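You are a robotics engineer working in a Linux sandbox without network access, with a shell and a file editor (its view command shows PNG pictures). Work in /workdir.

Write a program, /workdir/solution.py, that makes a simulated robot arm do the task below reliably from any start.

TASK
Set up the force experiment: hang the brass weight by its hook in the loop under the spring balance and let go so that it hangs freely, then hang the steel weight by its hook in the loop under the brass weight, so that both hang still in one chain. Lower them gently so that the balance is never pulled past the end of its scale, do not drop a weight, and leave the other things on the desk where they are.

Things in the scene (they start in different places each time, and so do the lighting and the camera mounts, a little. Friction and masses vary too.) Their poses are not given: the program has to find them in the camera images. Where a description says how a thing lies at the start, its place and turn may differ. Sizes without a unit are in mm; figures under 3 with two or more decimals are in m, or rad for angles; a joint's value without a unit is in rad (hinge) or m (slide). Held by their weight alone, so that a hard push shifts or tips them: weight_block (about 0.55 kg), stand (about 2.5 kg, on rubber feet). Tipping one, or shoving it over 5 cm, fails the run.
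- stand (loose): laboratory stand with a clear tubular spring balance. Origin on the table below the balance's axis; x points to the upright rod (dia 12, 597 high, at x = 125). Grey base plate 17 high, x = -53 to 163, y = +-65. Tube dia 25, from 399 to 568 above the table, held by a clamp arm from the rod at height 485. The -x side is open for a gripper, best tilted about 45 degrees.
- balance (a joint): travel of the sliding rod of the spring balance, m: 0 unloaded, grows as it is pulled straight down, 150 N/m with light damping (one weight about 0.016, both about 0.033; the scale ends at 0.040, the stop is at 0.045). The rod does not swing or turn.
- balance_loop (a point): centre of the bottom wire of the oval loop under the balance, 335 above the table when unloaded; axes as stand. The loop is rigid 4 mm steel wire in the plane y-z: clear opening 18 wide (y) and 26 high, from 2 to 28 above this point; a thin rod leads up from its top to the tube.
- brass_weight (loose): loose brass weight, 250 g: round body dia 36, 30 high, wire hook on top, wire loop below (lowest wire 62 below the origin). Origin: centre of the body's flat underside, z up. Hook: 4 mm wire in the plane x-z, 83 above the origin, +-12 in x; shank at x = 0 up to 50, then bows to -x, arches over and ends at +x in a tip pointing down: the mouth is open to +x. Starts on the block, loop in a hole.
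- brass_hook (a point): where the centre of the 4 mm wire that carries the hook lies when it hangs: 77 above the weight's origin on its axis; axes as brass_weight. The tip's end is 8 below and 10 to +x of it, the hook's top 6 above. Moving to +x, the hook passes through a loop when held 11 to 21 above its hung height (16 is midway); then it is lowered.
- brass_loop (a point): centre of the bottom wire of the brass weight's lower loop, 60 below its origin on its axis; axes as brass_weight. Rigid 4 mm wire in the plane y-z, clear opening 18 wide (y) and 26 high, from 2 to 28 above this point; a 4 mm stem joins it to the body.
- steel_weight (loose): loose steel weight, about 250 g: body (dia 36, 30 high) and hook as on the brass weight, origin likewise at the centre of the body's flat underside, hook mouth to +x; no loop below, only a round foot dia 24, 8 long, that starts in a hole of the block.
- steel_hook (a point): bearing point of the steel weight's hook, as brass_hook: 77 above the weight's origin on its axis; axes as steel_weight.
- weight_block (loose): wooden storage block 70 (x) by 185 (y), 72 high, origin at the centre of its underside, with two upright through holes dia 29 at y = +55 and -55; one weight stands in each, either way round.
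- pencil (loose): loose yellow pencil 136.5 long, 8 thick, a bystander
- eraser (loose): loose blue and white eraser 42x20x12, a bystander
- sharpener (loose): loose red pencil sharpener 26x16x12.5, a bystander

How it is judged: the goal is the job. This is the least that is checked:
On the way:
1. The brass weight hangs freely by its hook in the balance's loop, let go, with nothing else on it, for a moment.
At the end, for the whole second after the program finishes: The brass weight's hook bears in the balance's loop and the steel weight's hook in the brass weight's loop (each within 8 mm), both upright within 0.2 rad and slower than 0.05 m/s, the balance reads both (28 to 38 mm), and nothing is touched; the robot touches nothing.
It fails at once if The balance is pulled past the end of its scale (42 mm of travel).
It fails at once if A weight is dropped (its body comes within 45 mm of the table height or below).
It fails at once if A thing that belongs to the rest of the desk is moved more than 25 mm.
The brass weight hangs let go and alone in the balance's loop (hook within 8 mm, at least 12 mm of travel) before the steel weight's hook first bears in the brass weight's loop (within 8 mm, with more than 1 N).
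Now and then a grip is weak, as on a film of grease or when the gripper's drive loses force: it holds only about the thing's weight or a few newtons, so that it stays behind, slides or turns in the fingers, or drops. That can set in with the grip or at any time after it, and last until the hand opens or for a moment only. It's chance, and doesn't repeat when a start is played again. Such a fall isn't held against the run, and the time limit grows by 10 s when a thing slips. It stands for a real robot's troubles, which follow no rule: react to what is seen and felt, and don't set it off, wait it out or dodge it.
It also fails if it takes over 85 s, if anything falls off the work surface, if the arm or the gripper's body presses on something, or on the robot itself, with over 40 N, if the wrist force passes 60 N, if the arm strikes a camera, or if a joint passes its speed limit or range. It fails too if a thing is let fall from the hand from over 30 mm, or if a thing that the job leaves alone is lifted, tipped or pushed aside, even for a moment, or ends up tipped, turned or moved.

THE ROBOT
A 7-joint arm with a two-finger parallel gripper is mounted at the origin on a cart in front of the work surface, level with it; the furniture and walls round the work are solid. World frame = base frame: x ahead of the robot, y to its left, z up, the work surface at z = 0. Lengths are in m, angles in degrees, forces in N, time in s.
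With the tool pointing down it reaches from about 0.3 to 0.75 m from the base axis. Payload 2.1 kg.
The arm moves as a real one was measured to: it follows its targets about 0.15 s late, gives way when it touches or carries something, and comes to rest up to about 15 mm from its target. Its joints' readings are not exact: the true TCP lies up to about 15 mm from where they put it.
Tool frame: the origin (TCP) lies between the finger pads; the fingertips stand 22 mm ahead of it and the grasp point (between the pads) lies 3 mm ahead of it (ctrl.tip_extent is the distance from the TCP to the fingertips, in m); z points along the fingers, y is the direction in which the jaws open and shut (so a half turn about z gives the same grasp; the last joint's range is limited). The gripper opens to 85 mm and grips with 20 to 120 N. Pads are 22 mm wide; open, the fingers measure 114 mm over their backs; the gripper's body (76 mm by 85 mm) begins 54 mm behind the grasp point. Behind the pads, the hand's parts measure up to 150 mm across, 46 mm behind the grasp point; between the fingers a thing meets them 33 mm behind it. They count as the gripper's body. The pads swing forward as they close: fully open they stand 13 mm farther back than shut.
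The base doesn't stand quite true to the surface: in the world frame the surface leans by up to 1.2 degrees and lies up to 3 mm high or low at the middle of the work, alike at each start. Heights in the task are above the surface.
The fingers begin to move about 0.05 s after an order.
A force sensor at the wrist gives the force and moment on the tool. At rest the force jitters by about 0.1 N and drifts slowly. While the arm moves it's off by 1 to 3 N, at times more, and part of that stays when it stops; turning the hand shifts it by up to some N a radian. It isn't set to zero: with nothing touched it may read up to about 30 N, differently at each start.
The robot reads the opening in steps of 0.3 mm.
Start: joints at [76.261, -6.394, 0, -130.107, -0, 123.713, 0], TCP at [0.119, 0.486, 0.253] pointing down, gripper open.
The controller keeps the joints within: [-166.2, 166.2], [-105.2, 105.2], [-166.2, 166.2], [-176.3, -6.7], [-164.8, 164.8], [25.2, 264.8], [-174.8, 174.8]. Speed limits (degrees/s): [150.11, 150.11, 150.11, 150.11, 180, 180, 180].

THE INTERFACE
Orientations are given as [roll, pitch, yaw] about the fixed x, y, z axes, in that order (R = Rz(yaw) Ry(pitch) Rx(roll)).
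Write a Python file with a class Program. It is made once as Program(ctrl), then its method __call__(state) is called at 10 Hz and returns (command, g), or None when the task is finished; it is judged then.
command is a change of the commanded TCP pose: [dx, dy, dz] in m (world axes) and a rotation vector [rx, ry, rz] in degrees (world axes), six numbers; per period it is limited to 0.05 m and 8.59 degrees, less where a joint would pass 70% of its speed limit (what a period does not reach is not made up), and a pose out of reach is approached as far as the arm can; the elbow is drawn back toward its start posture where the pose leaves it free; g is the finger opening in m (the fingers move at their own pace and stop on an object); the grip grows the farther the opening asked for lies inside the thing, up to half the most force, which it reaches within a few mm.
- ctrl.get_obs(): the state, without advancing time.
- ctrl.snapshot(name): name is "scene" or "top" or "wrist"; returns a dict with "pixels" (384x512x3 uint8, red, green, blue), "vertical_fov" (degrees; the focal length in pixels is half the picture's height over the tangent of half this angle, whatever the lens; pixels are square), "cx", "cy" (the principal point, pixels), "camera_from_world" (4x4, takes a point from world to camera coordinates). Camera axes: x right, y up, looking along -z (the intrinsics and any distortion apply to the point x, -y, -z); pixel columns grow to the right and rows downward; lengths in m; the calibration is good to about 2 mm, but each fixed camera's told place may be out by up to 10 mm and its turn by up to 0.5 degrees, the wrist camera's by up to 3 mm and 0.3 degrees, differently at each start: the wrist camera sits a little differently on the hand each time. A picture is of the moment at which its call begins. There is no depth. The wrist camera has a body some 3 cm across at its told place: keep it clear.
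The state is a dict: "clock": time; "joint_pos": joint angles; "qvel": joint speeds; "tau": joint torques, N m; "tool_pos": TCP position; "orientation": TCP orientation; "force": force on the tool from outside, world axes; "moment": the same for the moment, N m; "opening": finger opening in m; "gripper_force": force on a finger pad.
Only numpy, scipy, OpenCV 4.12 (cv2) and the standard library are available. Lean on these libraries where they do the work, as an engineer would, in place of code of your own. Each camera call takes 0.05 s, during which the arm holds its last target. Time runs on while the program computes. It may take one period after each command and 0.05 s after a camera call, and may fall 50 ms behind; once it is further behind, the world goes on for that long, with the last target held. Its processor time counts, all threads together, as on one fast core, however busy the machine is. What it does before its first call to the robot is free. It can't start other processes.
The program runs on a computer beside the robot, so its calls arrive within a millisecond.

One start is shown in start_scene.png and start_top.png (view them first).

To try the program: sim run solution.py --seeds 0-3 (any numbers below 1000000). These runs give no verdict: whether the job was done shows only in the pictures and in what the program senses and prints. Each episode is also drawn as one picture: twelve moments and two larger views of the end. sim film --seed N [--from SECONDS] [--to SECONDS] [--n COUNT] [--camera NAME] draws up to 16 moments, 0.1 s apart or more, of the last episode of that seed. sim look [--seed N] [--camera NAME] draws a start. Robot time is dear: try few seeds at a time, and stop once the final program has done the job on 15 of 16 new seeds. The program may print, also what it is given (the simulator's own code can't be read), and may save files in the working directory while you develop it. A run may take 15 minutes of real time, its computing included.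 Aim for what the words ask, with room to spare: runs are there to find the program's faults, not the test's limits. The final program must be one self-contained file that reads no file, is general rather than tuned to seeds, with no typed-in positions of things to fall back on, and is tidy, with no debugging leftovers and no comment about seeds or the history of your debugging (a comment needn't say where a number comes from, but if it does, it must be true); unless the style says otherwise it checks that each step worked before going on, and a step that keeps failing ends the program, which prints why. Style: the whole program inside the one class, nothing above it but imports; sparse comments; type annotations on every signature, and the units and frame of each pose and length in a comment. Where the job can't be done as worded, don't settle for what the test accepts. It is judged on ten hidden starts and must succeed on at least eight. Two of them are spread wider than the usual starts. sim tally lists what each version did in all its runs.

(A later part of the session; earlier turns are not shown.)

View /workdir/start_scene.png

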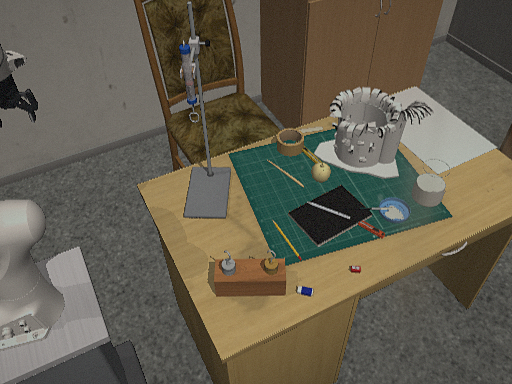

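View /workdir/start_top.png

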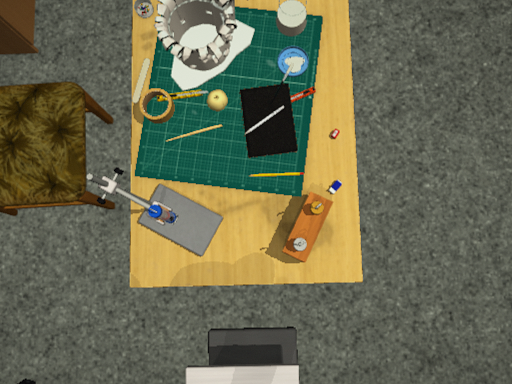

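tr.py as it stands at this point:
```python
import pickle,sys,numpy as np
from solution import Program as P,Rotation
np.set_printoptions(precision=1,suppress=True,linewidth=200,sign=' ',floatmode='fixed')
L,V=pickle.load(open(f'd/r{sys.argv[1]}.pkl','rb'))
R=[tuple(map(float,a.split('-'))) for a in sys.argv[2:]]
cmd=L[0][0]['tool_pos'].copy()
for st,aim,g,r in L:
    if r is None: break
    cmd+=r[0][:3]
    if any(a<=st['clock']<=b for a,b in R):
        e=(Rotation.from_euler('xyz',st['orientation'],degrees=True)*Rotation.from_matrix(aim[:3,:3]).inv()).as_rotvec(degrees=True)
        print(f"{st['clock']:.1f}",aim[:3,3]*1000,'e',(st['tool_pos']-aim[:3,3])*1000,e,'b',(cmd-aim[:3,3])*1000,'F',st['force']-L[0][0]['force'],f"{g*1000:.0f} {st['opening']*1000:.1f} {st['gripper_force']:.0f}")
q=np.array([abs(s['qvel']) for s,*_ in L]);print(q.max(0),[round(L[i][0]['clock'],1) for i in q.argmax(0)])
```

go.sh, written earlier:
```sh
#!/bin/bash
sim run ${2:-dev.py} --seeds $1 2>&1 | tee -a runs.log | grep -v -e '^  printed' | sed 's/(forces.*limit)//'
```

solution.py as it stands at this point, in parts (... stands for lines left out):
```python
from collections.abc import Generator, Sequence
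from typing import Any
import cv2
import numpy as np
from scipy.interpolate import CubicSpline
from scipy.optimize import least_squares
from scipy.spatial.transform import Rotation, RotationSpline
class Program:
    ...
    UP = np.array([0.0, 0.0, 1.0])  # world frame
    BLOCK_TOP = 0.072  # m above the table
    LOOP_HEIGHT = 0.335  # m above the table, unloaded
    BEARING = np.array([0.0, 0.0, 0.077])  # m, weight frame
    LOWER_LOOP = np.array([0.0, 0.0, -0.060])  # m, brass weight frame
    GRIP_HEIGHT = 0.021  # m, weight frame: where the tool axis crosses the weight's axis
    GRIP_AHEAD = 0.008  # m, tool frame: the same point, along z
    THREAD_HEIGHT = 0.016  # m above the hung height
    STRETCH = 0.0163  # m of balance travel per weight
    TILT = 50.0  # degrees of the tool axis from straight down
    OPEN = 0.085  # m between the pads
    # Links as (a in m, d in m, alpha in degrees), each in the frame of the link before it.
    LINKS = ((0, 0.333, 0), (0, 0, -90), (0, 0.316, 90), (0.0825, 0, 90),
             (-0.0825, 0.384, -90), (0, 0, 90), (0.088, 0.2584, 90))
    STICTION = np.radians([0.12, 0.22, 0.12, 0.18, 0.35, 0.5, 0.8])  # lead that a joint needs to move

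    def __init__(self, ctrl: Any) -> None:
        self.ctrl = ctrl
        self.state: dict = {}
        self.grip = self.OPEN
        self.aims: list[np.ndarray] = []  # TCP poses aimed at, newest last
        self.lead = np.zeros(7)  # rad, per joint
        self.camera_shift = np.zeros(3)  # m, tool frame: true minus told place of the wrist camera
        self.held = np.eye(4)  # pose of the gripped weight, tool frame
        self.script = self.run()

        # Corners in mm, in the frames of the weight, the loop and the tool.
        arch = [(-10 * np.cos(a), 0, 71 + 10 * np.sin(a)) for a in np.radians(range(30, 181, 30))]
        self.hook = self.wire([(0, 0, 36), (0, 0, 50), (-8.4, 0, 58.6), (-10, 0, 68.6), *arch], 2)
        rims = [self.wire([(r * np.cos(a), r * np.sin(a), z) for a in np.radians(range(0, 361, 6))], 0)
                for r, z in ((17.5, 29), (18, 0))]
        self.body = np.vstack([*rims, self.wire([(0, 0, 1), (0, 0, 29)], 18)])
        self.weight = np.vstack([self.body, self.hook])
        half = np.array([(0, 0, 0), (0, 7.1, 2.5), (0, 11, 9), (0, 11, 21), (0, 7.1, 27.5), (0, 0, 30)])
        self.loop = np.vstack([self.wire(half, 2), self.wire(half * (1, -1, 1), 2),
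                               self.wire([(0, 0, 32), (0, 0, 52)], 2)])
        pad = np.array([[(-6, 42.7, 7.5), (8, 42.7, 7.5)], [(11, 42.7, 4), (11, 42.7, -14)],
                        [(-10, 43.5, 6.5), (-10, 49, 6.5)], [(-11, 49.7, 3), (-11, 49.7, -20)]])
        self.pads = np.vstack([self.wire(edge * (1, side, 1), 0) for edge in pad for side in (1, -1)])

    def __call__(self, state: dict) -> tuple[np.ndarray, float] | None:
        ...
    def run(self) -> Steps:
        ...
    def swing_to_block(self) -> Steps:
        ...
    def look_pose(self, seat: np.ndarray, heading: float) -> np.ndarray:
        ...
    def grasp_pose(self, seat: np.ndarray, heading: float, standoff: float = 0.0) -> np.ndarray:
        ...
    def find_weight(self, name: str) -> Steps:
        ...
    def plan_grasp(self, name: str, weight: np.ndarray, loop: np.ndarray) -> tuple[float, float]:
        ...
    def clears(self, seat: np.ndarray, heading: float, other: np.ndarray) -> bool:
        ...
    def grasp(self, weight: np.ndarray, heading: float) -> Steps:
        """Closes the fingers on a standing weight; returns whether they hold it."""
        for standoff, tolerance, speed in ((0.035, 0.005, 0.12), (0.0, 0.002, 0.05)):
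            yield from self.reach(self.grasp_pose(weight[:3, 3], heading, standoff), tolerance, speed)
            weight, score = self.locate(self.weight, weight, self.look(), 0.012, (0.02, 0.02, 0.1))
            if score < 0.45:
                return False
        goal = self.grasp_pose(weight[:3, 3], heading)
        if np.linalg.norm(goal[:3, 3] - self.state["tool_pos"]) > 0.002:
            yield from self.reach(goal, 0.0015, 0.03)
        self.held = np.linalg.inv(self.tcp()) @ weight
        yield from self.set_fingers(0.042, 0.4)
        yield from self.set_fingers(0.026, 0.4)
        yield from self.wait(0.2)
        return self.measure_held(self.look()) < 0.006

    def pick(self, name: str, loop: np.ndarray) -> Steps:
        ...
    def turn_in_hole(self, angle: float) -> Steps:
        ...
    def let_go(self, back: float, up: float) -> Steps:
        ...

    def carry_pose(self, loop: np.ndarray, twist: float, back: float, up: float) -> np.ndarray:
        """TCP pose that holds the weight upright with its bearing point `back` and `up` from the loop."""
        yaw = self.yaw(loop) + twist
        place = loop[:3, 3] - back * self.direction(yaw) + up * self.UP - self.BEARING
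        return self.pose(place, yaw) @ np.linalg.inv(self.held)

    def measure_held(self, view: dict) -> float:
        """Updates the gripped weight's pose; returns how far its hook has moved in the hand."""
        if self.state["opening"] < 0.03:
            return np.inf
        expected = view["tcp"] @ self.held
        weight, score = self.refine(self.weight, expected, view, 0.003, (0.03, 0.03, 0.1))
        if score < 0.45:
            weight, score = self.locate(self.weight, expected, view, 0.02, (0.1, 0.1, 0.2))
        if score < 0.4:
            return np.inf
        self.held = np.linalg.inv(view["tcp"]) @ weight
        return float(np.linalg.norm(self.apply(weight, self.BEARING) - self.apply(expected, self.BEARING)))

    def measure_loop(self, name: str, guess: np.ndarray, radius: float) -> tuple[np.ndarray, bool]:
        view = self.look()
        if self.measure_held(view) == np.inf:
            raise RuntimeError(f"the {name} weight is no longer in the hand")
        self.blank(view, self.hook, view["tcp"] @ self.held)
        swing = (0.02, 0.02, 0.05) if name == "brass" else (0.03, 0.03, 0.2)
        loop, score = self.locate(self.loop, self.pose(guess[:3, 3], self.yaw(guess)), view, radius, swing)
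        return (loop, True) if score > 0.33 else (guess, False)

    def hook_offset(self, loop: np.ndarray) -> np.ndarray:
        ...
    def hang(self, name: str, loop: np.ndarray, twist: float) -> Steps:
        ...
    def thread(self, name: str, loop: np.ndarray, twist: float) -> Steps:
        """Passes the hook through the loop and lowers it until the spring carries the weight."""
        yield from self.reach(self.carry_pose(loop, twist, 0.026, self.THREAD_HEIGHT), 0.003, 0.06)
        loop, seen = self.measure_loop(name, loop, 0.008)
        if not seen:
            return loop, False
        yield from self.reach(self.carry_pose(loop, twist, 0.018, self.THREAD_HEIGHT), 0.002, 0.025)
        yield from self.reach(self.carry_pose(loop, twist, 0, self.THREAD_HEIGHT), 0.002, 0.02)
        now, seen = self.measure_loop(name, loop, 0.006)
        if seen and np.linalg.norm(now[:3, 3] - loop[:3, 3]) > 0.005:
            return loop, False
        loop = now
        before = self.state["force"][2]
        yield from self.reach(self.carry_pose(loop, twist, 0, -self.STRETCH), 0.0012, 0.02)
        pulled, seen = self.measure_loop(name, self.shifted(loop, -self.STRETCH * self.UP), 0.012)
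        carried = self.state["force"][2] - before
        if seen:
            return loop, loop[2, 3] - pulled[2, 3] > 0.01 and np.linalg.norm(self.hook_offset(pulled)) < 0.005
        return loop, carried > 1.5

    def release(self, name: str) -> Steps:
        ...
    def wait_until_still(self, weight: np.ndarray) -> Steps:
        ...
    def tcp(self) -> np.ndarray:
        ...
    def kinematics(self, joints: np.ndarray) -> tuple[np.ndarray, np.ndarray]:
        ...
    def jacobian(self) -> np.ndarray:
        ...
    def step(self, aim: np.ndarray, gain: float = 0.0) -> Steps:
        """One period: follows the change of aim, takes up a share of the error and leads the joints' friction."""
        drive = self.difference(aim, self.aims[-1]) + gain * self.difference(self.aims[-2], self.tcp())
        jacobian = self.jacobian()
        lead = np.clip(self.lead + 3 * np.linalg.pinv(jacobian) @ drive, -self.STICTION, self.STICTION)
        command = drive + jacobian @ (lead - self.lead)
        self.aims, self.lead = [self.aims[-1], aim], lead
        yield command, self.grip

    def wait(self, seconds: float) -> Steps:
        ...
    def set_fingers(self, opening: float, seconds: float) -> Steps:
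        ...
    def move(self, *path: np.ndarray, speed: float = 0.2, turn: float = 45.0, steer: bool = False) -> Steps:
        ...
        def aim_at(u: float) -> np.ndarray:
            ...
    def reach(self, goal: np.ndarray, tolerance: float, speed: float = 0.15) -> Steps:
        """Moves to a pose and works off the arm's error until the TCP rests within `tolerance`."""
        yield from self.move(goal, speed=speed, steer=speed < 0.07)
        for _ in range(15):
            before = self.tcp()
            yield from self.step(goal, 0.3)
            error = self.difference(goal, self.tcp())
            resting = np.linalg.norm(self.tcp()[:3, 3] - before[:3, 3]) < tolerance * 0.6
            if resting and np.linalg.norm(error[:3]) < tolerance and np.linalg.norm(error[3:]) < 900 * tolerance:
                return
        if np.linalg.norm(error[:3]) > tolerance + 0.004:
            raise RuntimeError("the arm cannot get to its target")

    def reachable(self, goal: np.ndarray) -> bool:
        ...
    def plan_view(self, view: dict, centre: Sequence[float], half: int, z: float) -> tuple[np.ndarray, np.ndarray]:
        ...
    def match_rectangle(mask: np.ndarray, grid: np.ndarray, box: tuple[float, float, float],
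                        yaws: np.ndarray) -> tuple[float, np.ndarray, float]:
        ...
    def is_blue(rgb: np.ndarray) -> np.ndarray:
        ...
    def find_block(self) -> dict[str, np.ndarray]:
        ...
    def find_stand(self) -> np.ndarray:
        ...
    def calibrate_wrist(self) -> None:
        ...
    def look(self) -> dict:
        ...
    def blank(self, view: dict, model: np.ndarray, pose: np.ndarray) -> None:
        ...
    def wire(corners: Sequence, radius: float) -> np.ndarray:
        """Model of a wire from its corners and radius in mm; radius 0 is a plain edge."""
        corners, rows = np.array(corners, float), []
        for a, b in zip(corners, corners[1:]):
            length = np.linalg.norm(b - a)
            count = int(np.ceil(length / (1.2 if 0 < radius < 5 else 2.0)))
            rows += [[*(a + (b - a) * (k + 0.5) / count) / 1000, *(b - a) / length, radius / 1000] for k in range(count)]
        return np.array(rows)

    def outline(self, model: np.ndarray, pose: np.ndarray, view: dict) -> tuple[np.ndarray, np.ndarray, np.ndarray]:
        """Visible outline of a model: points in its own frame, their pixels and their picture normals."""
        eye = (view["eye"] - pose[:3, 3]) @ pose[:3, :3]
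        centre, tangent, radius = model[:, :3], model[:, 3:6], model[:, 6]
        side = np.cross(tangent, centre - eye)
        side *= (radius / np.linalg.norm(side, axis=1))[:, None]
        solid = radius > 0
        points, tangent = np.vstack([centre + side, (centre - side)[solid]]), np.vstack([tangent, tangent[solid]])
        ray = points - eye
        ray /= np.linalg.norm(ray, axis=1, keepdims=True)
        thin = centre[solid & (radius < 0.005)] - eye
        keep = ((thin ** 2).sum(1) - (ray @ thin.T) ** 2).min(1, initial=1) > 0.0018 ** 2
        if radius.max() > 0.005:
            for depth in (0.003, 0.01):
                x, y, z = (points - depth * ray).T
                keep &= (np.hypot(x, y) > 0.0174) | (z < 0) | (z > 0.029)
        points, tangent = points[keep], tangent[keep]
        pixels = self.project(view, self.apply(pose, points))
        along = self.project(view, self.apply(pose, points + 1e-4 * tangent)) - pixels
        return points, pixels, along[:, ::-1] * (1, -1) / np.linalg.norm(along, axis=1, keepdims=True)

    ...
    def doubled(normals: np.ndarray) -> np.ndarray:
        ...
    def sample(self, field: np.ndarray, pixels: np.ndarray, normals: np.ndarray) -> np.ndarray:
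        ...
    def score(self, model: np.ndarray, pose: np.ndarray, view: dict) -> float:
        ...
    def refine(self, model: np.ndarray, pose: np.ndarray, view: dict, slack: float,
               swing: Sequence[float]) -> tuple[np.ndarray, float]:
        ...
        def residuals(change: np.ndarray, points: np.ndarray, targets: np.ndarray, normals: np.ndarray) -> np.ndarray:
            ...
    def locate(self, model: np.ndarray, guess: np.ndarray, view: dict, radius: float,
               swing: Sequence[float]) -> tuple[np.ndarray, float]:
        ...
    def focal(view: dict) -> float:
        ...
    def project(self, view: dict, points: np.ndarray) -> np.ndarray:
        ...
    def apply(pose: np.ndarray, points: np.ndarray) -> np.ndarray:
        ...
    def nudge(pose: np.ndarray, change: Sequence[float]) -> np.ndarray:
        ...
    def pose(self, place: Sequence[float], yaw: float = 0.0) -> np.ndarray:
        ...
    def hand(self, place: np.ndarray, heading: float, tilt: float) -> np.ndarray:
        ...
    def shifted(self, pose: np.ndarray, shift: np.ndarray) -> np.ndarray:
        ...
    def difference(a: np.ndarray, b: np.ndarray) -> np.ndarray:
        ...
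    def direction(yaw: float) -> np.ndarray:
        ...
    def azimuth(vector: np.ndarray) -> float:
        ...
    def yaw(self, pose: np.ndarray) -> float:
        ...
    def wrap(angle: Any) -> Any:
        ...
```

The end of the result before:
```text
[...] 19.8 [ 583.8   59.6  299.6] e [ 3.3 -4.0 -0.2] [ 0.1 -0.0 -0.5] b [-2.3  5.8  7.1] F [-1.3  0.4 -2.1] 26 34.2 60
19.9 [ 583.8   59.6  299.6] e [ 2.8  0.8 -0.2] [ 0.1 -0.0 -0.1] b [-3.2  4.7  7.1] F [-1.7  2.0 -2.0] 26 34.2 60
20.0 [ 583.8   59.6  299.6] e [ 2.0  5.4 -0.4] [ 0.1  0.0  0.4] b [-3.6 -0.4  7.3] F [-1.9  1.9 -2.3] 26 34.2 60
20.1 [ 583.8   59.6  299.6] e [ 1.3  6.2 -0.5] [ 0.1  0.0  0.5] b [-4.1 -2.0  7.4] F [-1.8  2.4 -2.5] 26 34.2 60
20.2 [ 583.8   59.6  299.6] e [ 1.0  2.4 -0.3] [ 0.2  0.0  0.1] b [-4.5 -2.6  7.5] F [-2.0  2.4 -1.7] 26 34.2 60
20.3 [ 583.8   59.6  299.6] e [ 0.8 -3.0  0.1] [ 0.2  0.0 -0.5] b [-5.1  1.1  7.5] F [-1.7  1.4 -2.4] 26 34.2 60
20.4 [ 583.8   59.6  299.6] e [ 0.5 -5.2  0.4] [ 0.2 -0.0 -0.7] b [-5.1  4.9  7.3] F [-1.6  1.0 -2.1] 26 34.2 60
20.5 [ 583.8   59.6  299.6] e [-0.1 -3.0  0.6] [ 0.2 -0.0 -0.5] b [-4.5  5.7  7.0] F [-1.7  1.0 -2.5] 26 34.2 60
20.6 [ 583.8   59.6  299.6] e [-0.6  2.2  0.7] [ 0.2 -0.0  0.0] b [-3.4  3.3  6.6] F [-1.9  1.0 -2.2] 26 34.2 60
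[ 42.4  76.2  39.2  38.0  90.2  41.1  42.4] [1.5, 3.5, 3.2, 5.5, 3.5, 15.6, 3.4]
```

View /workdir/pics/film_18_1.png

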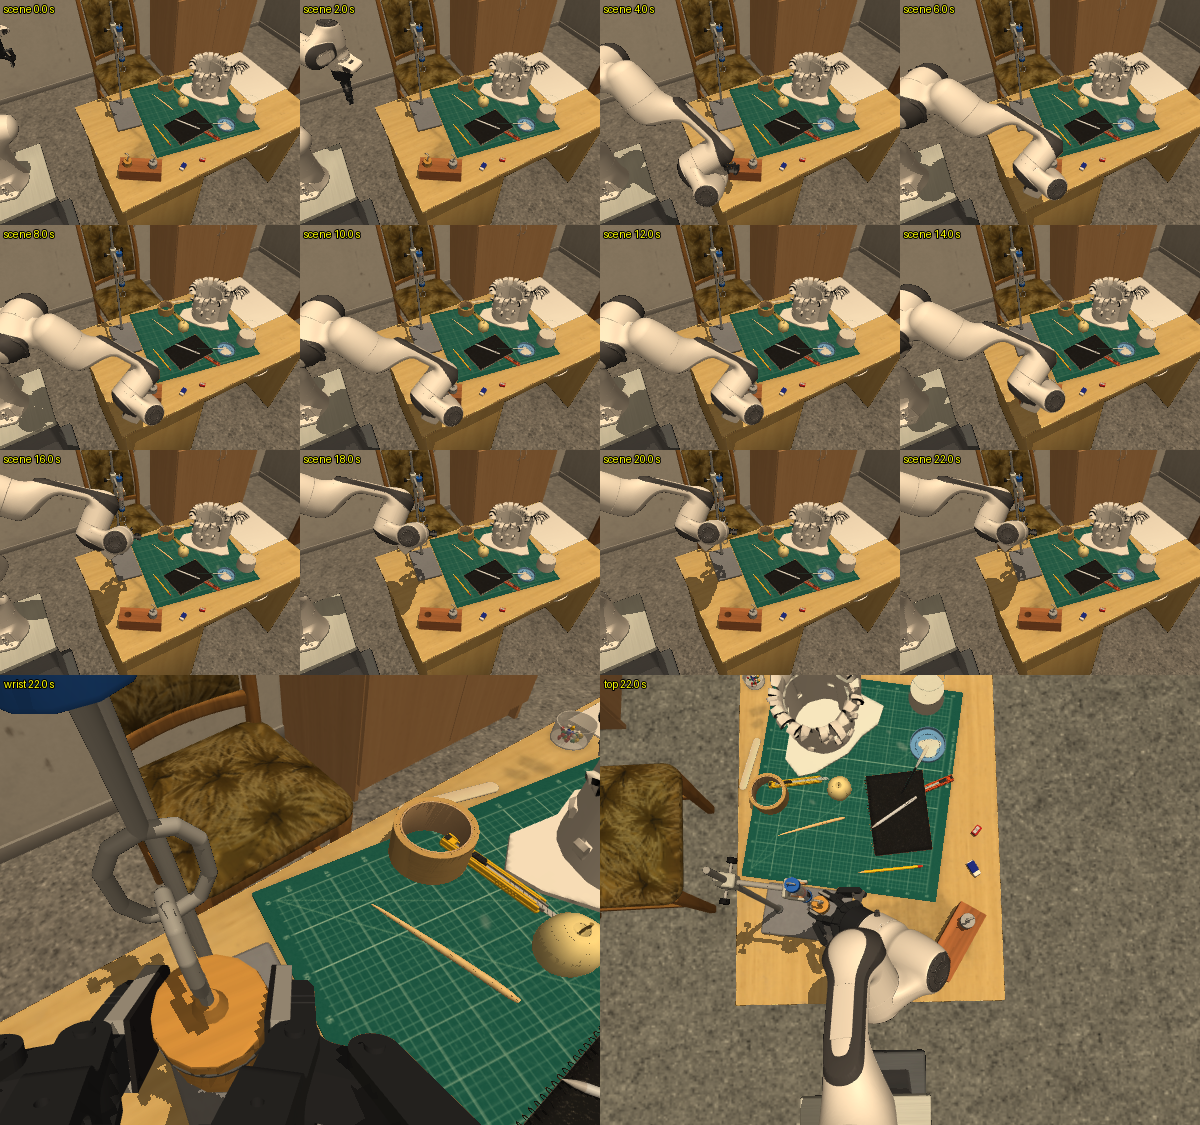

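```bash
cd /workdir; cat > z.py <<'E'
import pickle,sys,cv2,numpy as np
L,V=pickle.load(open(f'd/r{sys.argv[1]}.pkl','rb'))
A=[]
for k in map(int,sys.argv[2:]):
    v=V[k];im=cv2.resize(cv2.convertScaleAbs(v['pixels'][64:,50:270,::-1],alpha=1.4),None,fx=3,fy=3,interpolation=cv2.INTER_CUBIC)
    for uv,n,sc,T in v['fits']:
        for p in uv: cv2.circle(im,((p-(50,64))*3+1).round().astype(int).tolist(),1,(0,0,255) if n!='loop' else (0,255,0),-1)
    A.append(im)
cv2.imwrite('t.png',np.hstack(A))
E
python3 z.py 4011621 7 8 9;python3 tr.py 4011621 19-24; grep -v reach d/r4011596.txt
```

View /workdir/t.png

```text
19.1 [ 501.9  113.1  297.7] e [-0.4 -0.7 -0.0] [ 0.1 -0.8  0.2] b [ 6.6  1.0  4.8] F [-0.9 -3.1 -4.4] 26 34.2 60
19.2 [ 501.9  113.1  297.7] e [ 0.5  1.0  0.4] [ 0.1 -0.7  0.1] b [ 6.0  0.4  4.8] F [-1.1 -2.9 -3.8] 26 34.2 60
19.3 [ 501.9  113.1  297.7] e [ 0.9  1.7  0.8] [ 0.2 -0.6 -0.0] b [ 5.2  0.2  4.7] F [-1.0 -2.8 -4.2] 26 34.2 60
19.4 [ 501.9  113.5  297.7] e [ 1.2  0.7  0.9] [ 0.4 -0.4 -0.2] b [ 4.7  0.4  4.7] F [-0.9 -3.1 -4.4] 26 34.2 60
19.5 [ 501.9  114.4  297.7] e [ 1.1 -1.4  0.5] [ 0.4 -0.2 -0.3] b [ 4.7  1.0  4.9] F [-0.9 -3.2 -4.2] 26 34.2 60
19.6 [ 501.9  115.9  297.7] e [ 0.8 -3.2  0.3] [ 0.4 -0.0 -0.3] b [ 5.2  0.1  5.0] F [-0.4 -3.1 -4.2] 26 34.2 60
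19.7 [ 501.9  117.8  297.7] e [ 0.4 -3.6  0.5] [ 0.4  0.1 -0.1] b [ 4.6  0.4  5.2] F [-0.9 -2.9 -4.3] 26 34.2 60
19.8 [ 501.9  119.9  297.7] e [ 0.4 -3.7  0.6] [ 0.3  0.1  0.0] b [ 4.7  0.9  5.7] F [-0.5 -3.1 -4.0] 26 34.2 60
19.9 [ 501.9  122.1  297.7] e [ 0.8 -4.1  0.6] [ 0.1  0.1 -0.0] b [ 4.5  0.8  5.6] F [-1.1 -3.3 -4.3] 26 34.2 60
20.0 [ 501.9  124.3  297.7] e [ 1.0 -4.2  0.6] [ 0.1  0.1 -0.0] b [ 4.3  0.8  5.4] F [-0.7 -3.4 -4.0] 26 34.2 60
20.1 [ 501.8  126.4  297.7] e [ 1.1 -4.3  0.7] [ 0.0  0.2 -0.0] b [ 4.0  0.8  5.3] F [-0.7 -3.0 -4.4] 26 34.2 60
20.2 [ 501.8  128.3  297.7] e [ 1.2 -4.0  0.7] [-0.0  0.2  0.0] b [ 3.7  0.8  5.1] F [-0.7 -3.3 -4.0] 26 34.2 60
20.3 [ 501.8  129.8  297.7] e [ 1.3 -3.4  0.7] [-0.1  0.2  0.1] b [ 3.4  0.8  4.9] F [-0.8 -3.5 -3.9] 26 34.2 60
20.4 [ 501.8  130.7  297.7] e [ 1.4 -2.5  0.8] [-0.2  0.1  0.1] b [ 3.1  0.8  4.7] F [-0.6 -3.3 -4.0] 26 34.2 60
20.5 [ 501.8  131.1  297.7] e [ 1.5 -1.2  0.8] [-0.2  0.1  0.2] b [ 2.7  0.8  4.5] F [-0.7 -3.2 -4.1] 26 34.2 60
20.6 [ 501.8  131.1  297.7] e [ 1.5 -0.1  0.8] [-0.3  0.0  0.3] b [ 2.4  0.2  4.3] F [-0.4 -3.0 -3.9] 26 34.2 60
20.7 [ 501.8  131.1  297.5] e [ 1.4  0.5  0.7] [-0.3  0.0  0.3] b [ 2.1 -0.3  4.2] F [-0.4 -3.2 -4.2] 26 34.2 60
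20.8 [ 501.8  131.2  296.7] e [ 1.1 -0.1  0.7] [-0.1  0.1  0.1] b [ 1.7  0.0  3.9] F [-0.8 -3.2 -3.7] 26 34.2 60
20.9 [ 501.9  131.2  295.5] e [ 1.0 -0.7  1.6] [ 0.0  0.1 -0.1] b [ 1.2  0.7  2.3] F [-0.9 -3.3 -4.3] 26 34.2 60
21.0 [ 501.9  131.3  293.9] e [ 0.7 -0.9  2.7] [ 0.2  0.1 -0.2] b [ 0.9  0.9  0.5] F [-0.7 -3.1 -3.9] 26 34.2 60
21.1 [ 502.0  131.4  292.0] e [-0.1 -0.3  3.5] [ 0.4  0.2 -0.3] b [ 0.7  0.8  0.3] F [-0.5 -2.8 -3.7] 26 34.2 60
21.2 [ 502.0  131.6  289.8] e [-1.3  0.5  3.5] [ 0.6  0.4 -0.4] b [ 1.4  0.4  1.0] F [-0.1 -3.2 -3.8] 26 34.2 60
21.3 [ 502.1  131.7  287.5] e [-2.1  0.9  3.3] [ 0.7  0.5 -0.6] b [ 2.9 -0.2  2.7] F [-0.5 -2.9 -4.0] 26 34.2 60
21.4 [ 502.2  131.9  284.9] e [-1.8  0.8  4.0] [ 0.9  0.5 -0.8] b [ 3.4 -0.6  3.0] F [-0.7 -2.8 -4.0] 26 34.2 60
21.5 [ 502.3  132.0  282.3] e [-1.3  0.4  5.2] [ 0.9  0.3 -0.8] b [ 3.7 -0.8  3.0] F [-1.1 -2.8 -4.0] 26 34.2 60
21.6 [ 502.3  132.2  279.7] e [-0.9  0.0  6.6] [ 0.9  0.0 -0.8] b [ 3.8 -0.8  2.7] F [-0.6 -3.0 -4.0] 26 34.2 60
21.7 [ 502.4  132.3  277.1] e [-0.8 -0.3  7.3] [ 0.8 -0.2 -0.7] b [ 4.0 -0.9  2.1] F [-0.6 -2.8 -3.7] 26 34.2 60
21.8 [ 502.5  132.5  274.6] e [-0.9 -0.4  7.1] [ 0.8 -0.2 -0.6] b [ 4.2 -0.8  1.6] F [-0.1 -2.9 -3.3] 26 34.2 60
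21.9 [ 502.6  132.6  272.2] e [-1.0 -0.6  6.4] [ 0.7 -0.2 -0.5] b [ 4.4 -0.8  1.3] F [-0.3 -3.3 -2.3] 26 34.2 60
22.0 [ 502.6  132.8  270.0] e [-1.0 -0.9  5.6] [ 0.6 -0.2 -0.5] b [ 4.6 -0.6  1.0] F [-0.6 -3.5 -2.5] 26 34.2 60
22.1 [ 502.7  132.9  268.1] e [-0.9 -1.1  5.1] [ 0.5 -0.2 -0.4] b [ 4.8 -0.4  0.8] F [-0.4 -4.0 -2.5] 26 34.2 60
22.2 [ 502.7  133.0  266.5] e [-0.7 -1.2  4.7] [ 0.5 -0.2 -0.4] b [ 5.0 -0.1  0.5] F [-0.9 -4.2 -1.8] 26 34.2 60
22.3 [ 502.8  133.1  265.3] e [-0.3 -1.2  4.2] [ 0.4 -0.2 -0.3] b [ 5.0  0.1  0.1] F [-0.1 -4.2 -1.7] 26 34.2 61
22.4 [ 502.8  133.1  264.6] e [ 0.1 -1.3  3.3] [ 0.3 -0.2 -0.2] b [ 5.0  0.4 -0.2] F [-0.4 -4.4 -1.5] 26 34.2 61
22.5 [ 502.8  133.1  264.3] e [ 0.4 -1.3  2.1] [ 0.1 -0.2 -0.2] b [ 4.8  0.7 -0.5] F [-0.6 -5.0 -1.4] 26 34.2 61
22.6 [ 502.8  133.1  264.3] e [ 0.6 -1.3  0.8] [ 0.0 -0.1 -0.1] b [ 4.5  1.1 -0.9] F [-1.1 -5.6 -1.3] 26 34.2 61
22.7 [ 502.8  133.1  264.3] e [ 0.6 -1.3  0.1] [-0.1 -0.1 -0.0] b [ 4.0  1.6 -1.0] F [-1.0 -5.5 -1.1] 26 34.2 61
22.8 [ 502.8  133.1  264.3] e [ 0.6 -1.2 -0.2] [-0.1 -0.1 -0.0] b [ 3.6  2.0 -0.7] F [-0.6 -5.6 -1.1] 26 34.2 61
22.9 [ 502.8  133.1  264.3] e [ 0.6 -1.1 -0.2] [-0.1 -0.1 -0.0] b [ 3.1  2.4 -0.4] F [-0.8 -5.7 -1.2] 26 34.2 61
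23.0 [ 502.8  133.1  264.3] e [ 0.6 -1.0 -0.2] [-0.0 -0.1  0.0] b [ 2.7  2.7 -0.1] F [-0.8 -6.1 -1.0] 26 34.2 61
23.1 [ 502.8  133.1  264.3] e [ 0.6 -1.0 -0.2] [-0.0 -0.1  0.0] b [ 2.7  2.7 -0.1] F [-0.5 -6.4 -1.0] 34 34.2 61
23.3 [ 502.8  133.1  264.3] e [ 0.6 -0.9 -0.2] [-0.0 -0.1  0.0] b [ 2.7  2.7 -0.1] F [-0.7 -6.5 -1.1] 35 34.2 61
23.4 [ 502.8  133.1  264.3] e [ 0.5 -0.8 -0.2] [ 0.0 -0.1  0.0] b [ 2.7  2.7 -0.1] F [-0.3 -6.0 -1.1] 36 34.9 31
23.5 [ 502.8  133.1  264.3] e [ 0.5 -0.5 -0.1] [-0.0 -0.1  0.0] b [ 2.7  2.7 -0.1] F [ 0.4 -4.9 -1.1] 37 35.6 7
23.6 [ 502.8  133.1  264.3] e [ 0.2  0.9 -0.1] [-0.0 -0.1  0.2] b [ 2.7  2.7 -0.1] F [ 0.8 -3.8 -1.5] 37 36.6 1
23.7 [ 502.8  133.1  264.3] e [-0.3  2.9 -0.1] [-0.0 -0.1  0.4] b [ 2.7  2.7 -0.1] F [-1.3 -3.2 -0.9] 38 37.3 0
23.8 [ 502.8  133.1  264.3] e [-0.5  3.8 -0.1] [-0.0 -0.1  0.5] b [ 2.7  2.7 -0.1] F [-0.2 -3.3 -1.2] 39 38.3 0
23.9 [ 502.8  133.1  264.3] e [-0.5  3.5 -0.1] [ 0.0 -0.1  0.5] b [ 2.7  2.7 -0.1] F [-0.4 -3.4 -1.5] 40 39.0 0
24.0 [ 502.8  133.1  264.3] e [-0.4  3.2 -0.1] [ 0.0 -0.1  0.4] b [ 2.7  2.7 -0.1] F [-0.8 -3.3 -1.6] 49 40.0 0
[ 42.4  93.7  40.1  64.6  96.5  44.0  39.9] [1.5, 3.4, 3.1, 16.0, 3.4, 16.1, 3.3]
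  0.0   v0 pads 0.85 [119.6 488.  249.5] d [ 0.8  2.4 -1.5] tilt [-0.1 -0.3] yaw 76.26
  4.3 > pick brass
  4.3 > find_weight brass
  4.8   v1 body 0.74 [ 573.7 -270.7   66.1] d [-12.8  -8.4  -5.9] tilt [-0.  0.] yaw 0.00
  4.8   v1 weight 0.77 [ 573.6 -271.7   67.5] d [-0.1 -1.   1.4] tilt [-0.1  1.1] yaw 122.97
  4.8 < find_weight
  4.8 plan (np.float64(88.65369442855334), 35.64162323386029)
  4.8 > grasp 88.65
  6.8   v2 weight 0.82 [ 573.8 -274.8   65.9] d [ 0.2 -3.  -1.6] tilt [0.1 1.5] yaw 122.61
  9.5   v3 weight 0.82 [ 574.8 -274.4   67. ] d [0.9 0.4 1.2] tilt [-0.1  1.5] yaw 122.68
 12.3   v4 weight 0.81 [ 574.  -274.    67.1] d [-1.   0.7 -0.6] tilt [0.  1.5] yaw 122.94
 12.3 < grasp True
 13.2   v5 weight 0.81 [ 579.5 -276.1   77.7] d [-0.1 -0.  -0. ] tilt [-0.4  1.9] yaw 122.30
 14.5 < pick 0.00
 14.5 > hang brass 0.00
 18.1   v6 weight 0.79 [534.1  32.1 308.1] d [ 0.1 -0.1  0.5] tilt [ 0.1 -0.7] yaw 70.85
 18.1   v6 loop 0.68 [549.7  95.7 334.1] d [-9.  -6.4 -0.9] tilt [-0.5  1.2] yaw 70.54
 18.1 > thread brass 0.00
 19.5   v7 weight 0.74 [542.3  71.8 271. ] d [0.  0.1 0. ] tilt [-0.1  0. ] yaw 70.09
 19.5   v7 loop 0.70 [551.1  96.9 335.7] d [1.4 1.2 1.5] tilt [-1.3  1.3] yaw 71.44
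 22.3   v8 weight 0.75 [551.5  96.8 273.7] d [-0.  -0.1  0.2] tilt [0.1 0.4] yaw 71.70
 22.3   v8 loop 0.69 [551.7  96.8 336.7] d [ 0.6 -0.2  1. ] tilt [-1.4  1. ] yaw 71.02
 24.6   v9 weight 0.73 [551.6  97.1 244.3] d [-0.  -0.1 -0.1] tilt [-0.1  0. ] yaw 71.02
 24.6   v9 loop 0.72 [552.   97.5 322.3] d [0.3 0.7 1.9] tilt [-1.7  0.4] yaw 71.06
 24.6   hook offset [-0.4  0.5 -1. ]
 24.6 < thread True
 24.6 > release brass
 27.0   v10 weight 0.71 [554.4  97.4 241.4] d [ 2.8  0.3 -2.9] tilt [-1.7  0.8] yaw 70.21
 27.0 < release
 27.0 < hang
 27.0 > pick steel
 27.0 > find_weight steel
 29.7   v11 body 0.78 [ 484.5 -207.3   65.9] d [-13.   -9.6  -6.1] tilt [-0.1  0. ] yaw 0.00
 29.7   v11 weight 0.80 [ 484.5 -207.7   66.3] d [ 0.  -0.4  0.5] tilt [-0.3  0.8] yaw 111.16
 29.7 < find_weight
 29.7 plan (np.float64(111.79458859429062), 35.362741058425286)
 29.7 > grasp 111.79
 32.1   v12 weight 0.80 [ 484.5 -213.4   66.8] d [-0.  -5.7  0.5] tilt [-0.2  1.3] yaw 110.38
 33.7   v13 weight 0.81 [ 485.3 -212.6   67.8] d [0.8 0.8 0.9] tilt [-0.1  1.2] yaw 110.57
 34.8   v14 weight 0.75 [ 483.7 -212.9   67.5] d [-1.  -0.7 -0.5] tilt [-0.1  1.3] yaw 111.15
 34.8 < grasp True
 35.6   v15 weight 0.75 [ 487.5 -213.8   77.4] d [ 0.2 -0.   0.2] tilt [-0.5  1.7] yaw 110.89
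 36.2 < pick 0.00
 36.2 > hang steel 0.00
 38.7   v16 weight 0.72 [527.8  32.6 155.8] d [ 0.1 -0.2 -0.2] tilt [ 0.8 -0. ] yaw 70.78
 38.7   v16 loop 0.65 [550.9  93.3 178.9] d [-5.3 -3.2 -2.5] tilt [-1.4  1.3] yaw 70.53
 38.7 > thread steel 0.00
 41.3   v17 weight 0.76 [542.   73.8 117.7] d [-0.1  0.  -0.3] tilt [-0.1 -0.1] yaw 71.29
 41.3   v17 loop 0.71 [551.8  94.8 179.7] d [0.9 1.5 0.8] tilt [-1.1  1.1] yaw 70.57
 44.0   v18 weight 0.66 [552.4  95.7 118. ] d [ 0.   0.3 -0.2] tilt [-0.1 -0.3] yaw 71.58
 44.0   v18 loop 0.77 [552.3  94.8 180.6] d [0.5 0.  0.8] tilt [-1.   0.9] yaw 69.87
 46.0   v19 weight 0.74 [552.7  94.7  87.2] d [-0.1 -0.1 -0.1] tilt [0.2 0.2] yaw 68.10
 46.0   v19 loop 0.81 [553.   94.  165.9] d [ 0.7 -0.8  1.7] tilt [-1.3  1.5] yaw 69.87
 46.0   hook offset [ 0.9  0.4 -1.7]
 46.0 < thread True
 46.0 > release steel
 48.5   v20 weight 0.76 [553.4  95.9  85.1] d [ 0.6  1.2 -2.1] tilt [-1.2  0.6] yaw 68.69
 48.5 < release
 48.5 < hang
 48.5 > wait_until_still
 48.6   v21 weight 0.76 [553.4  96.   84.9] d [ 0.   0.1 -0.3] tilt [-1.2  0.8] yaw 68.66
 48.8   v22 weight 0.76 [553.   95.5  84.9] d [-0.5 -0.5  0. ] tilt [-1.   0.9] yaw 68.32
 48.9   v23 weight 0.75 [552.5  95.1  84.8] d [-0.4 -0.4 -0.1] tilt [-0.9  1.2] yaw 68.45
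 49.1   v24 weight 0.76 [552.7  95.2  85. ] d [0.2 0.1 0.2] tilt [-1.   0.9] yaw 68.61
 49.2   v25 weight 0.77 [553.   95.5  85. ] d [ 0.3  0.3 -0. ] tilt [-1.  1.] yaw 68.41
 49.4   v26 weight 0.75 [553.2  95.9  84.8] d [ 0.2  0.4 -0.1] tilt [-1.1  0.8] yaw 68.65
 49.4 < wait_until_still None
 49.4 END
```

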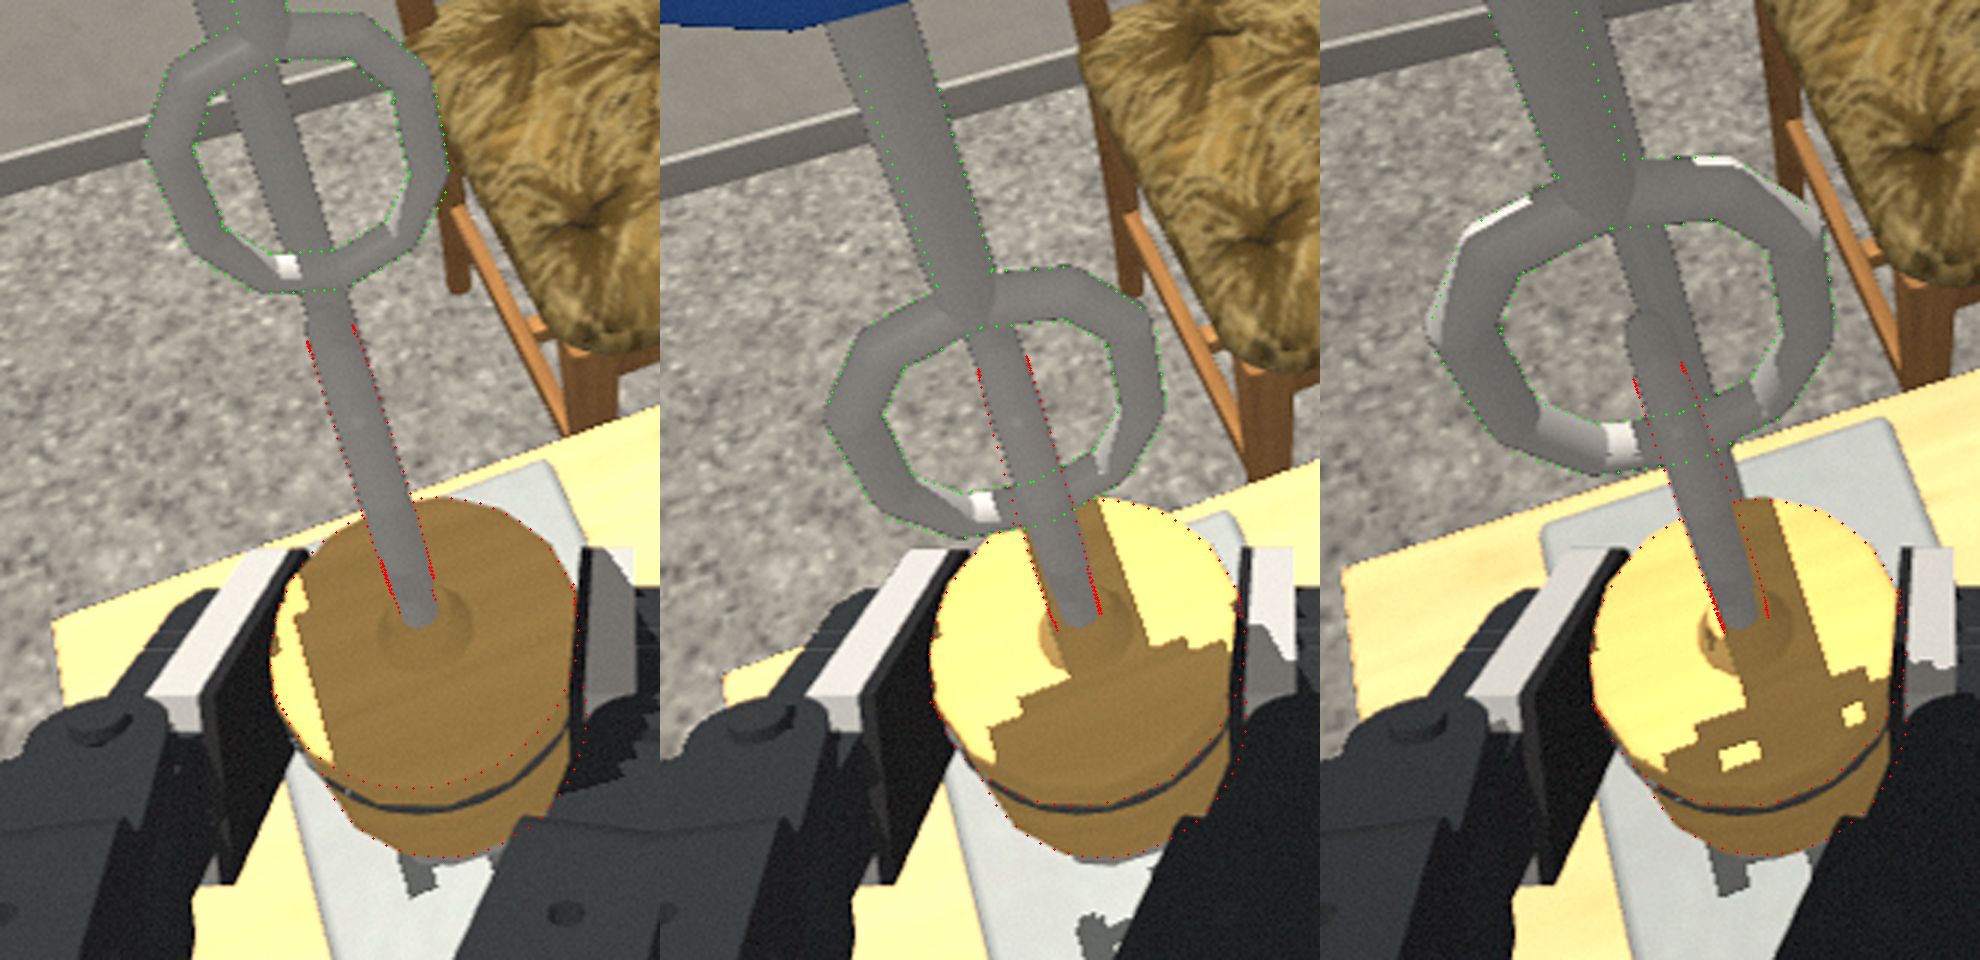

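```bash
cd /workdir; cat > t6.py <<'E'
from solution import *
import pickle
np.set_printoptions(precision=2,suppress=True,linewidth=200)
class C:
    def snapshot(s,n): return s.v
    def get_obs(s): return dict(tool_pos=np.zeros(3),orientation=np.zeros(3))
c=C();s=Program(c)
def load(v):
    c.v=v;w=s.look();w['tcp']=v['tcp'];return w
if __name__=='__main__':
  D=[]
  for r,ks in (('4011621',(2,3,4,5,12,13,14)),('4011596',(2,3,4,6,12,13,14))):
    L,V=pickle.load(open(f'd/r{r}.pkl','rb'));D+=[(load(V[k]),V[k]['fits'][0][3]) for k in ks]
  for z in np.arange(19.5,25,.25):
    m=s.wire([(18.1*np.cos(a),18.1*np.sin(a),z) for a in np.radians(range(0,361,6))],0)
    val=[]
    for v,T in D:
        _,uv,n=s.outline(m,T,v);x,_,_=s.outline(m,T,v);e=(v['eye']-T[:3,3])@T[:3,:3];f=(x[:,:2]@e[:2])/np.linalg.norm(e[:2])>.012
        val.append((s.sample(v['edges'],uv[f,None],n[f]).mean(),v['pixels'][uv[f,1].astype(int).clip(0,383),uv[f,0].astype(int)].mean()))
    print(z,np.mean(val,0)*[100,1])
E
python3 t6.py
```

```text
19.5 [10.11 41.82]
19.75 [10.34 38.79]
20.0 [10.23 35.98]
20.25 [ 9.77 34.33]
20.5 [ 8.97 33.38]
20.75 [ 7.89 34.63]
21.0 [ 6.76 35.76]
21.25 [ 5.76 37.62]
21.5 [ 5.04 39.81]
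21.75 [ 4.85 41.94]
22.0 [ 5.25 43.18]
22.25 [ 5.98 43.89]
22.5 [ 6.92 45.86]
22.75 [ 7.93 47.41]
23.0 [ 8.76 50.28]
23.25 [ 9.32 51.41]
23.5 [ 9.66 52.27]
23.75 [ 9.69 53.49]
24.0 [ 9.47 54.24]
24.25 [ 8.99 55.11]
24.5 [ 8.33 55.53]
24.75 [ 7.56 55.62]
```

```bash
cd /workdir; python3 - <<'E'
exec(open('/dev/stdin').read()) if 0 else None
open('ed.py','w').write('''s=open('solution.py').read()
def R(a,b):
    global s
    assert s.count(a)==1,(s.count(a),a)
    s=s.replace(a,b)
def between(a,b,new):
    global s
    i=s.index(a);j=s.index(b,i);s=s[:i]+new+s[j:]
def save(): open('solution.py','w').write(s)
''')
exec(open('ed.py').read())
between("        self.hook = self.wire","        self.body = np","""        ends = [self.wire([np.add(p, d), np.subtract(p, d)], 2)
                for p in arch for d in ((0, 0.1, 0), (0.04, 0.1, 0), (-0.04, 0.1, 0))]
        self.hook = np.vstack([self.wire([(0, 0, 36), (0, 0, 50), (-8.4, 0, 58.6), (-10, 0, 68.6), *arch], 2), *ends])
        rims = [self.wire([(r * np.cos(a), r * np.sin(a), z) for a in np.radians(range(0, 361, 6))], thickness)
                for r, z, thickness in ((17.5, 29, 0), (18.2, 21.7, 0.6), (18, 0, 0))]
""")
R("(1.2 if 0 < radius < 5 else 2.0)","(1.2 if radius == 2 else 2.0)")
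R("centre[solid & (radius < 0.005)] - eye","centre[(radius > 0.001) & (radius < 0.005)] - eye")
R("[0.12, 0.22, 0.12, 0.18, 0.35, 0.5, 0.8]","[0, 0.22, 0, 0.18, 0.35, 0.5, 0.8]")
between("        drive = self.difference(aim","        self.aims, self.lead",'''        change = self.difference(aim, self.aims[-1])
        correction = gain * self.difference(self.aims[-2], self.tcp())
        jacobian = self.jacobian()
        inverse, stuck = np.linalg.pinv(jacobian), abs(self.state["qvel"]) < 0.5
        lead = np.clip(self.lead + 3 * (inverse @ change + stuck * (inverse @ correction)), -self.STICTION, self.STICTION)
        command = change + correction + jacobian @ (lead - self.lead)
''')
R("self.step(goal, 0.3)","self.step(goal, 0.25)")
save()
E
cat > t7.py <<'E'
from t6 import *
D=[]
for r,ks in (('4011621',(1,2,3,4,5,11,12,13,14)),('4011596',(1,2,3,4,6,11,12,13,14))):
    L,V=pickle.load(open(f'd/r{r}.pkl','rb'));D+=[(load(V[k]),V[k]['fits'][-1][3] if k!=6 else V[k]['fits'][0][3]) for k in ks]
ring=lambda R,z,r:s.wire([(R*np.cos(a),R*np.sin(a),z) for a in np.radians(range(0,361,6))],r)
res=[]
for R_ in (17.9,18.1,18.3,18.5):
  for z in (21,21.5,22,22.5,23):
    for r in (.4,.55,.7):
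      m=np.vstack([ring(R_,z,r),s.wire([(0,0,1),(0,0,1.5)],18)]);val=[]
      for v,T in D:
        x,uv,n=s.outline(m,T,v);e=(v['eye']-T[:3,3])@T[:3,:3];f=(x[:,:2]@e[:2])/np.linalg.norm(e[:2])>.008
        val.append(s.sample(v['edges'],uv[f,None],n[f]).mean())
      res.append((round(float(np.mean(val)),4),R_,z,r))
print(sorted(res)[-6:])
L,V=pickle.load(open(f'd/r4011621.pkl','rb'));held=V[6]['held']
for k in (4,5,6,7,8,9):
    v=load(V[k]);g=v['tcp']@held;T,sc=s.refine(s.weight,g,v,.003,(.03,.03,.1));print(k,s.score(s.weight,g,v),sc,(s.apply(T,s.BEARING)-s.apply(g,s.BEARING))*1000)
E
python3 t7.py
```

```text
[(0.0948, 18.5, 23, 0.55), (0.0963, 17.9, 21.5, 0.55), (0.0979, 18.1, 21.5, 0.55), (0.0981, 18.3, 22.5, 0.55), (0.0987, 18.1, 22, 0.55), (0.0991, 17.9, 21, 0.55)]
4 0.7674412742938211 0.7913946328129482 [ 0.04  0.04 -0.41]
5 0.7691269284589246 0.7823961604841301 [-0.    0.   -0.43]
6 0.7163845781813187 0.7346245544452422 [-0.03  0.11 -0.88]
7 0.6974785596826668 0.698786929021498 [ 0.   -0.32 -0.39]
8 0.6648423471097514 0.6892557461048631 [-0.05 -0.4  -0.43]
9 0.6596599768597726 0.6851612825017822 [-0.27 -0.81 -0.42]
```

```bash
cd /workdir; python3 - <<'E'
exec(open('ed.py').read())
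R("(18.2, 21.7, 0.6)","(18.1, 21.7, 0.55)")
between("    def measure_held(","    def measure_loop(",'''    def measure_held(self, view: dict, margin: float = 0.06) -> float:
        """Updates the gripped weight's pose if another fits better by `margin`; returns how far its hook moved."""
        if self.state["opening"] < 0.03:
            return np.inf
        expected = view["tcp"] @ self.held
        fits = [(expected, self.score(self.weight, expected, view) + margin),
                self.refine(self.weight, expected, view, 0.003, (0.03, 0.03, 0.1))]
        for pitch in np.radians([0, 10, -10, 20, -20, 32, -32]):
            if max(score for _, score in fits) > 0.6:
                break
            turned = self.nudge(self.nudge(view["tcp"], [0, 0, self.GRIP_AHEAD, 0, pitch, 0]), [0, 0, -self.GRIP_AHEAD])
            fits.append(self.locate(self.weight, turned @ self.held, view, 0.02, (0.1, 0.1, 0.2)))
        weight, score = fits[int(np.argmax([score for _, score in fits]))]
        if score < 0.4:
            return np.inf
        self.held = np.linalg.inv(view["tcp"]) @ weight
        return float(np.linalg.norm(self.apply(weight, self.BEARING) - self.apply(expected, self.BEARING)))

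''')
R("return self.measure_held(self.look()) < 0.006","return self.measure_held(self.look(), margin=0.0) < 0.008")
R("STRETCH = 0.0163  # m of balance travel per weight","STRETCH = 0.017  # m that a loop sinks under one weight")
R('''before = self.state["force"][2]''','''before = self.state["force"].copy()''')
R('''        pulled, seen =''','''        for _ in range(10):
            push = (self.state["force"] - before) * (1, 1, 0)
            if np.linalg.norm(push) < 1.0:
                break
            yield from self.step(self.shifted(self.aims[-1], 0.0004 * np.clip(push, -3, 3)))
        pulled, seen =''')
R('''self.state["force"][2] - before\n''','''self.state["force"][2] - before[2]\n''')
save()
E
time ./go.sh 4-11
```

```text
seed 4: ran (45.32 s, 0.22 s of it while the program computed)
  peaks : {'wrist_N': 3.46, 'joint_speed': 0.62}
    log 4190667
seed 5: ran (43.44 s, 0.24 s of it while the program computed)
  peaks : {'wrist_N': 3.41, 'joint_speed': 0.62}
    log 4191013
seed 6: ran (48.73 s, 0.23 s of it while the program computed)
  peaks : {'wrist_N': 3.3, 'joint_speed': 0.59}
    log 4191132
seed 7: ran (58.37 s, 0.32 s of it while the program computed)
  peaks : {'wrist_N': 7.02, 'joint_speed': 0.49}
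    log 4192056
seed 8: ran (45.13 s, 0.23 s of it while the program computed)
  peaks : {'wrist_N': 3.27, 'joint_speed': 0.63}
    log 4239279
seed 9: ran (49.99 s, 0.24 s of it while the program computed)
  peaks : {'wrist_N': 4.52, 'joint_speed': 0.62}
    log 4241307
seed 10: ran (53.88 s, 0.33 s of it while the program computed)
  peaks : {'wrist_N': 3.88, 'joint_speed': 0.55}
    log 4243884
seed 11: ran (48.33 s, 0.23 s of it while the program computed)
  peaks : {'wrist_N': 3.29, 'joint_speed': 0.62}
    log 4256858
seed 4 drawn, picture: /workdir/pics/film_26_4.png
seed 5 drawn, picture: /workdir/pics/film_26_5.png
seed 6 drawn, picture: /workdir/pics/film_26_6.png
seed 7 drawn, picture: /workdir/pics/film_26_7.png
seed 8 drawn, picture: /workdir/pics/film_26_8.png
seed 9 drawn, picture: /workdir/pics/film_26_9.png
seed 10 drawn, picture: /workdir/pics/film_26_10.png
seed 11 drawn, picture: /workdir/pics/film_26_11.png
8 run

real	2m58.446s
user	0m0.029s
sys	0m0.018s
```

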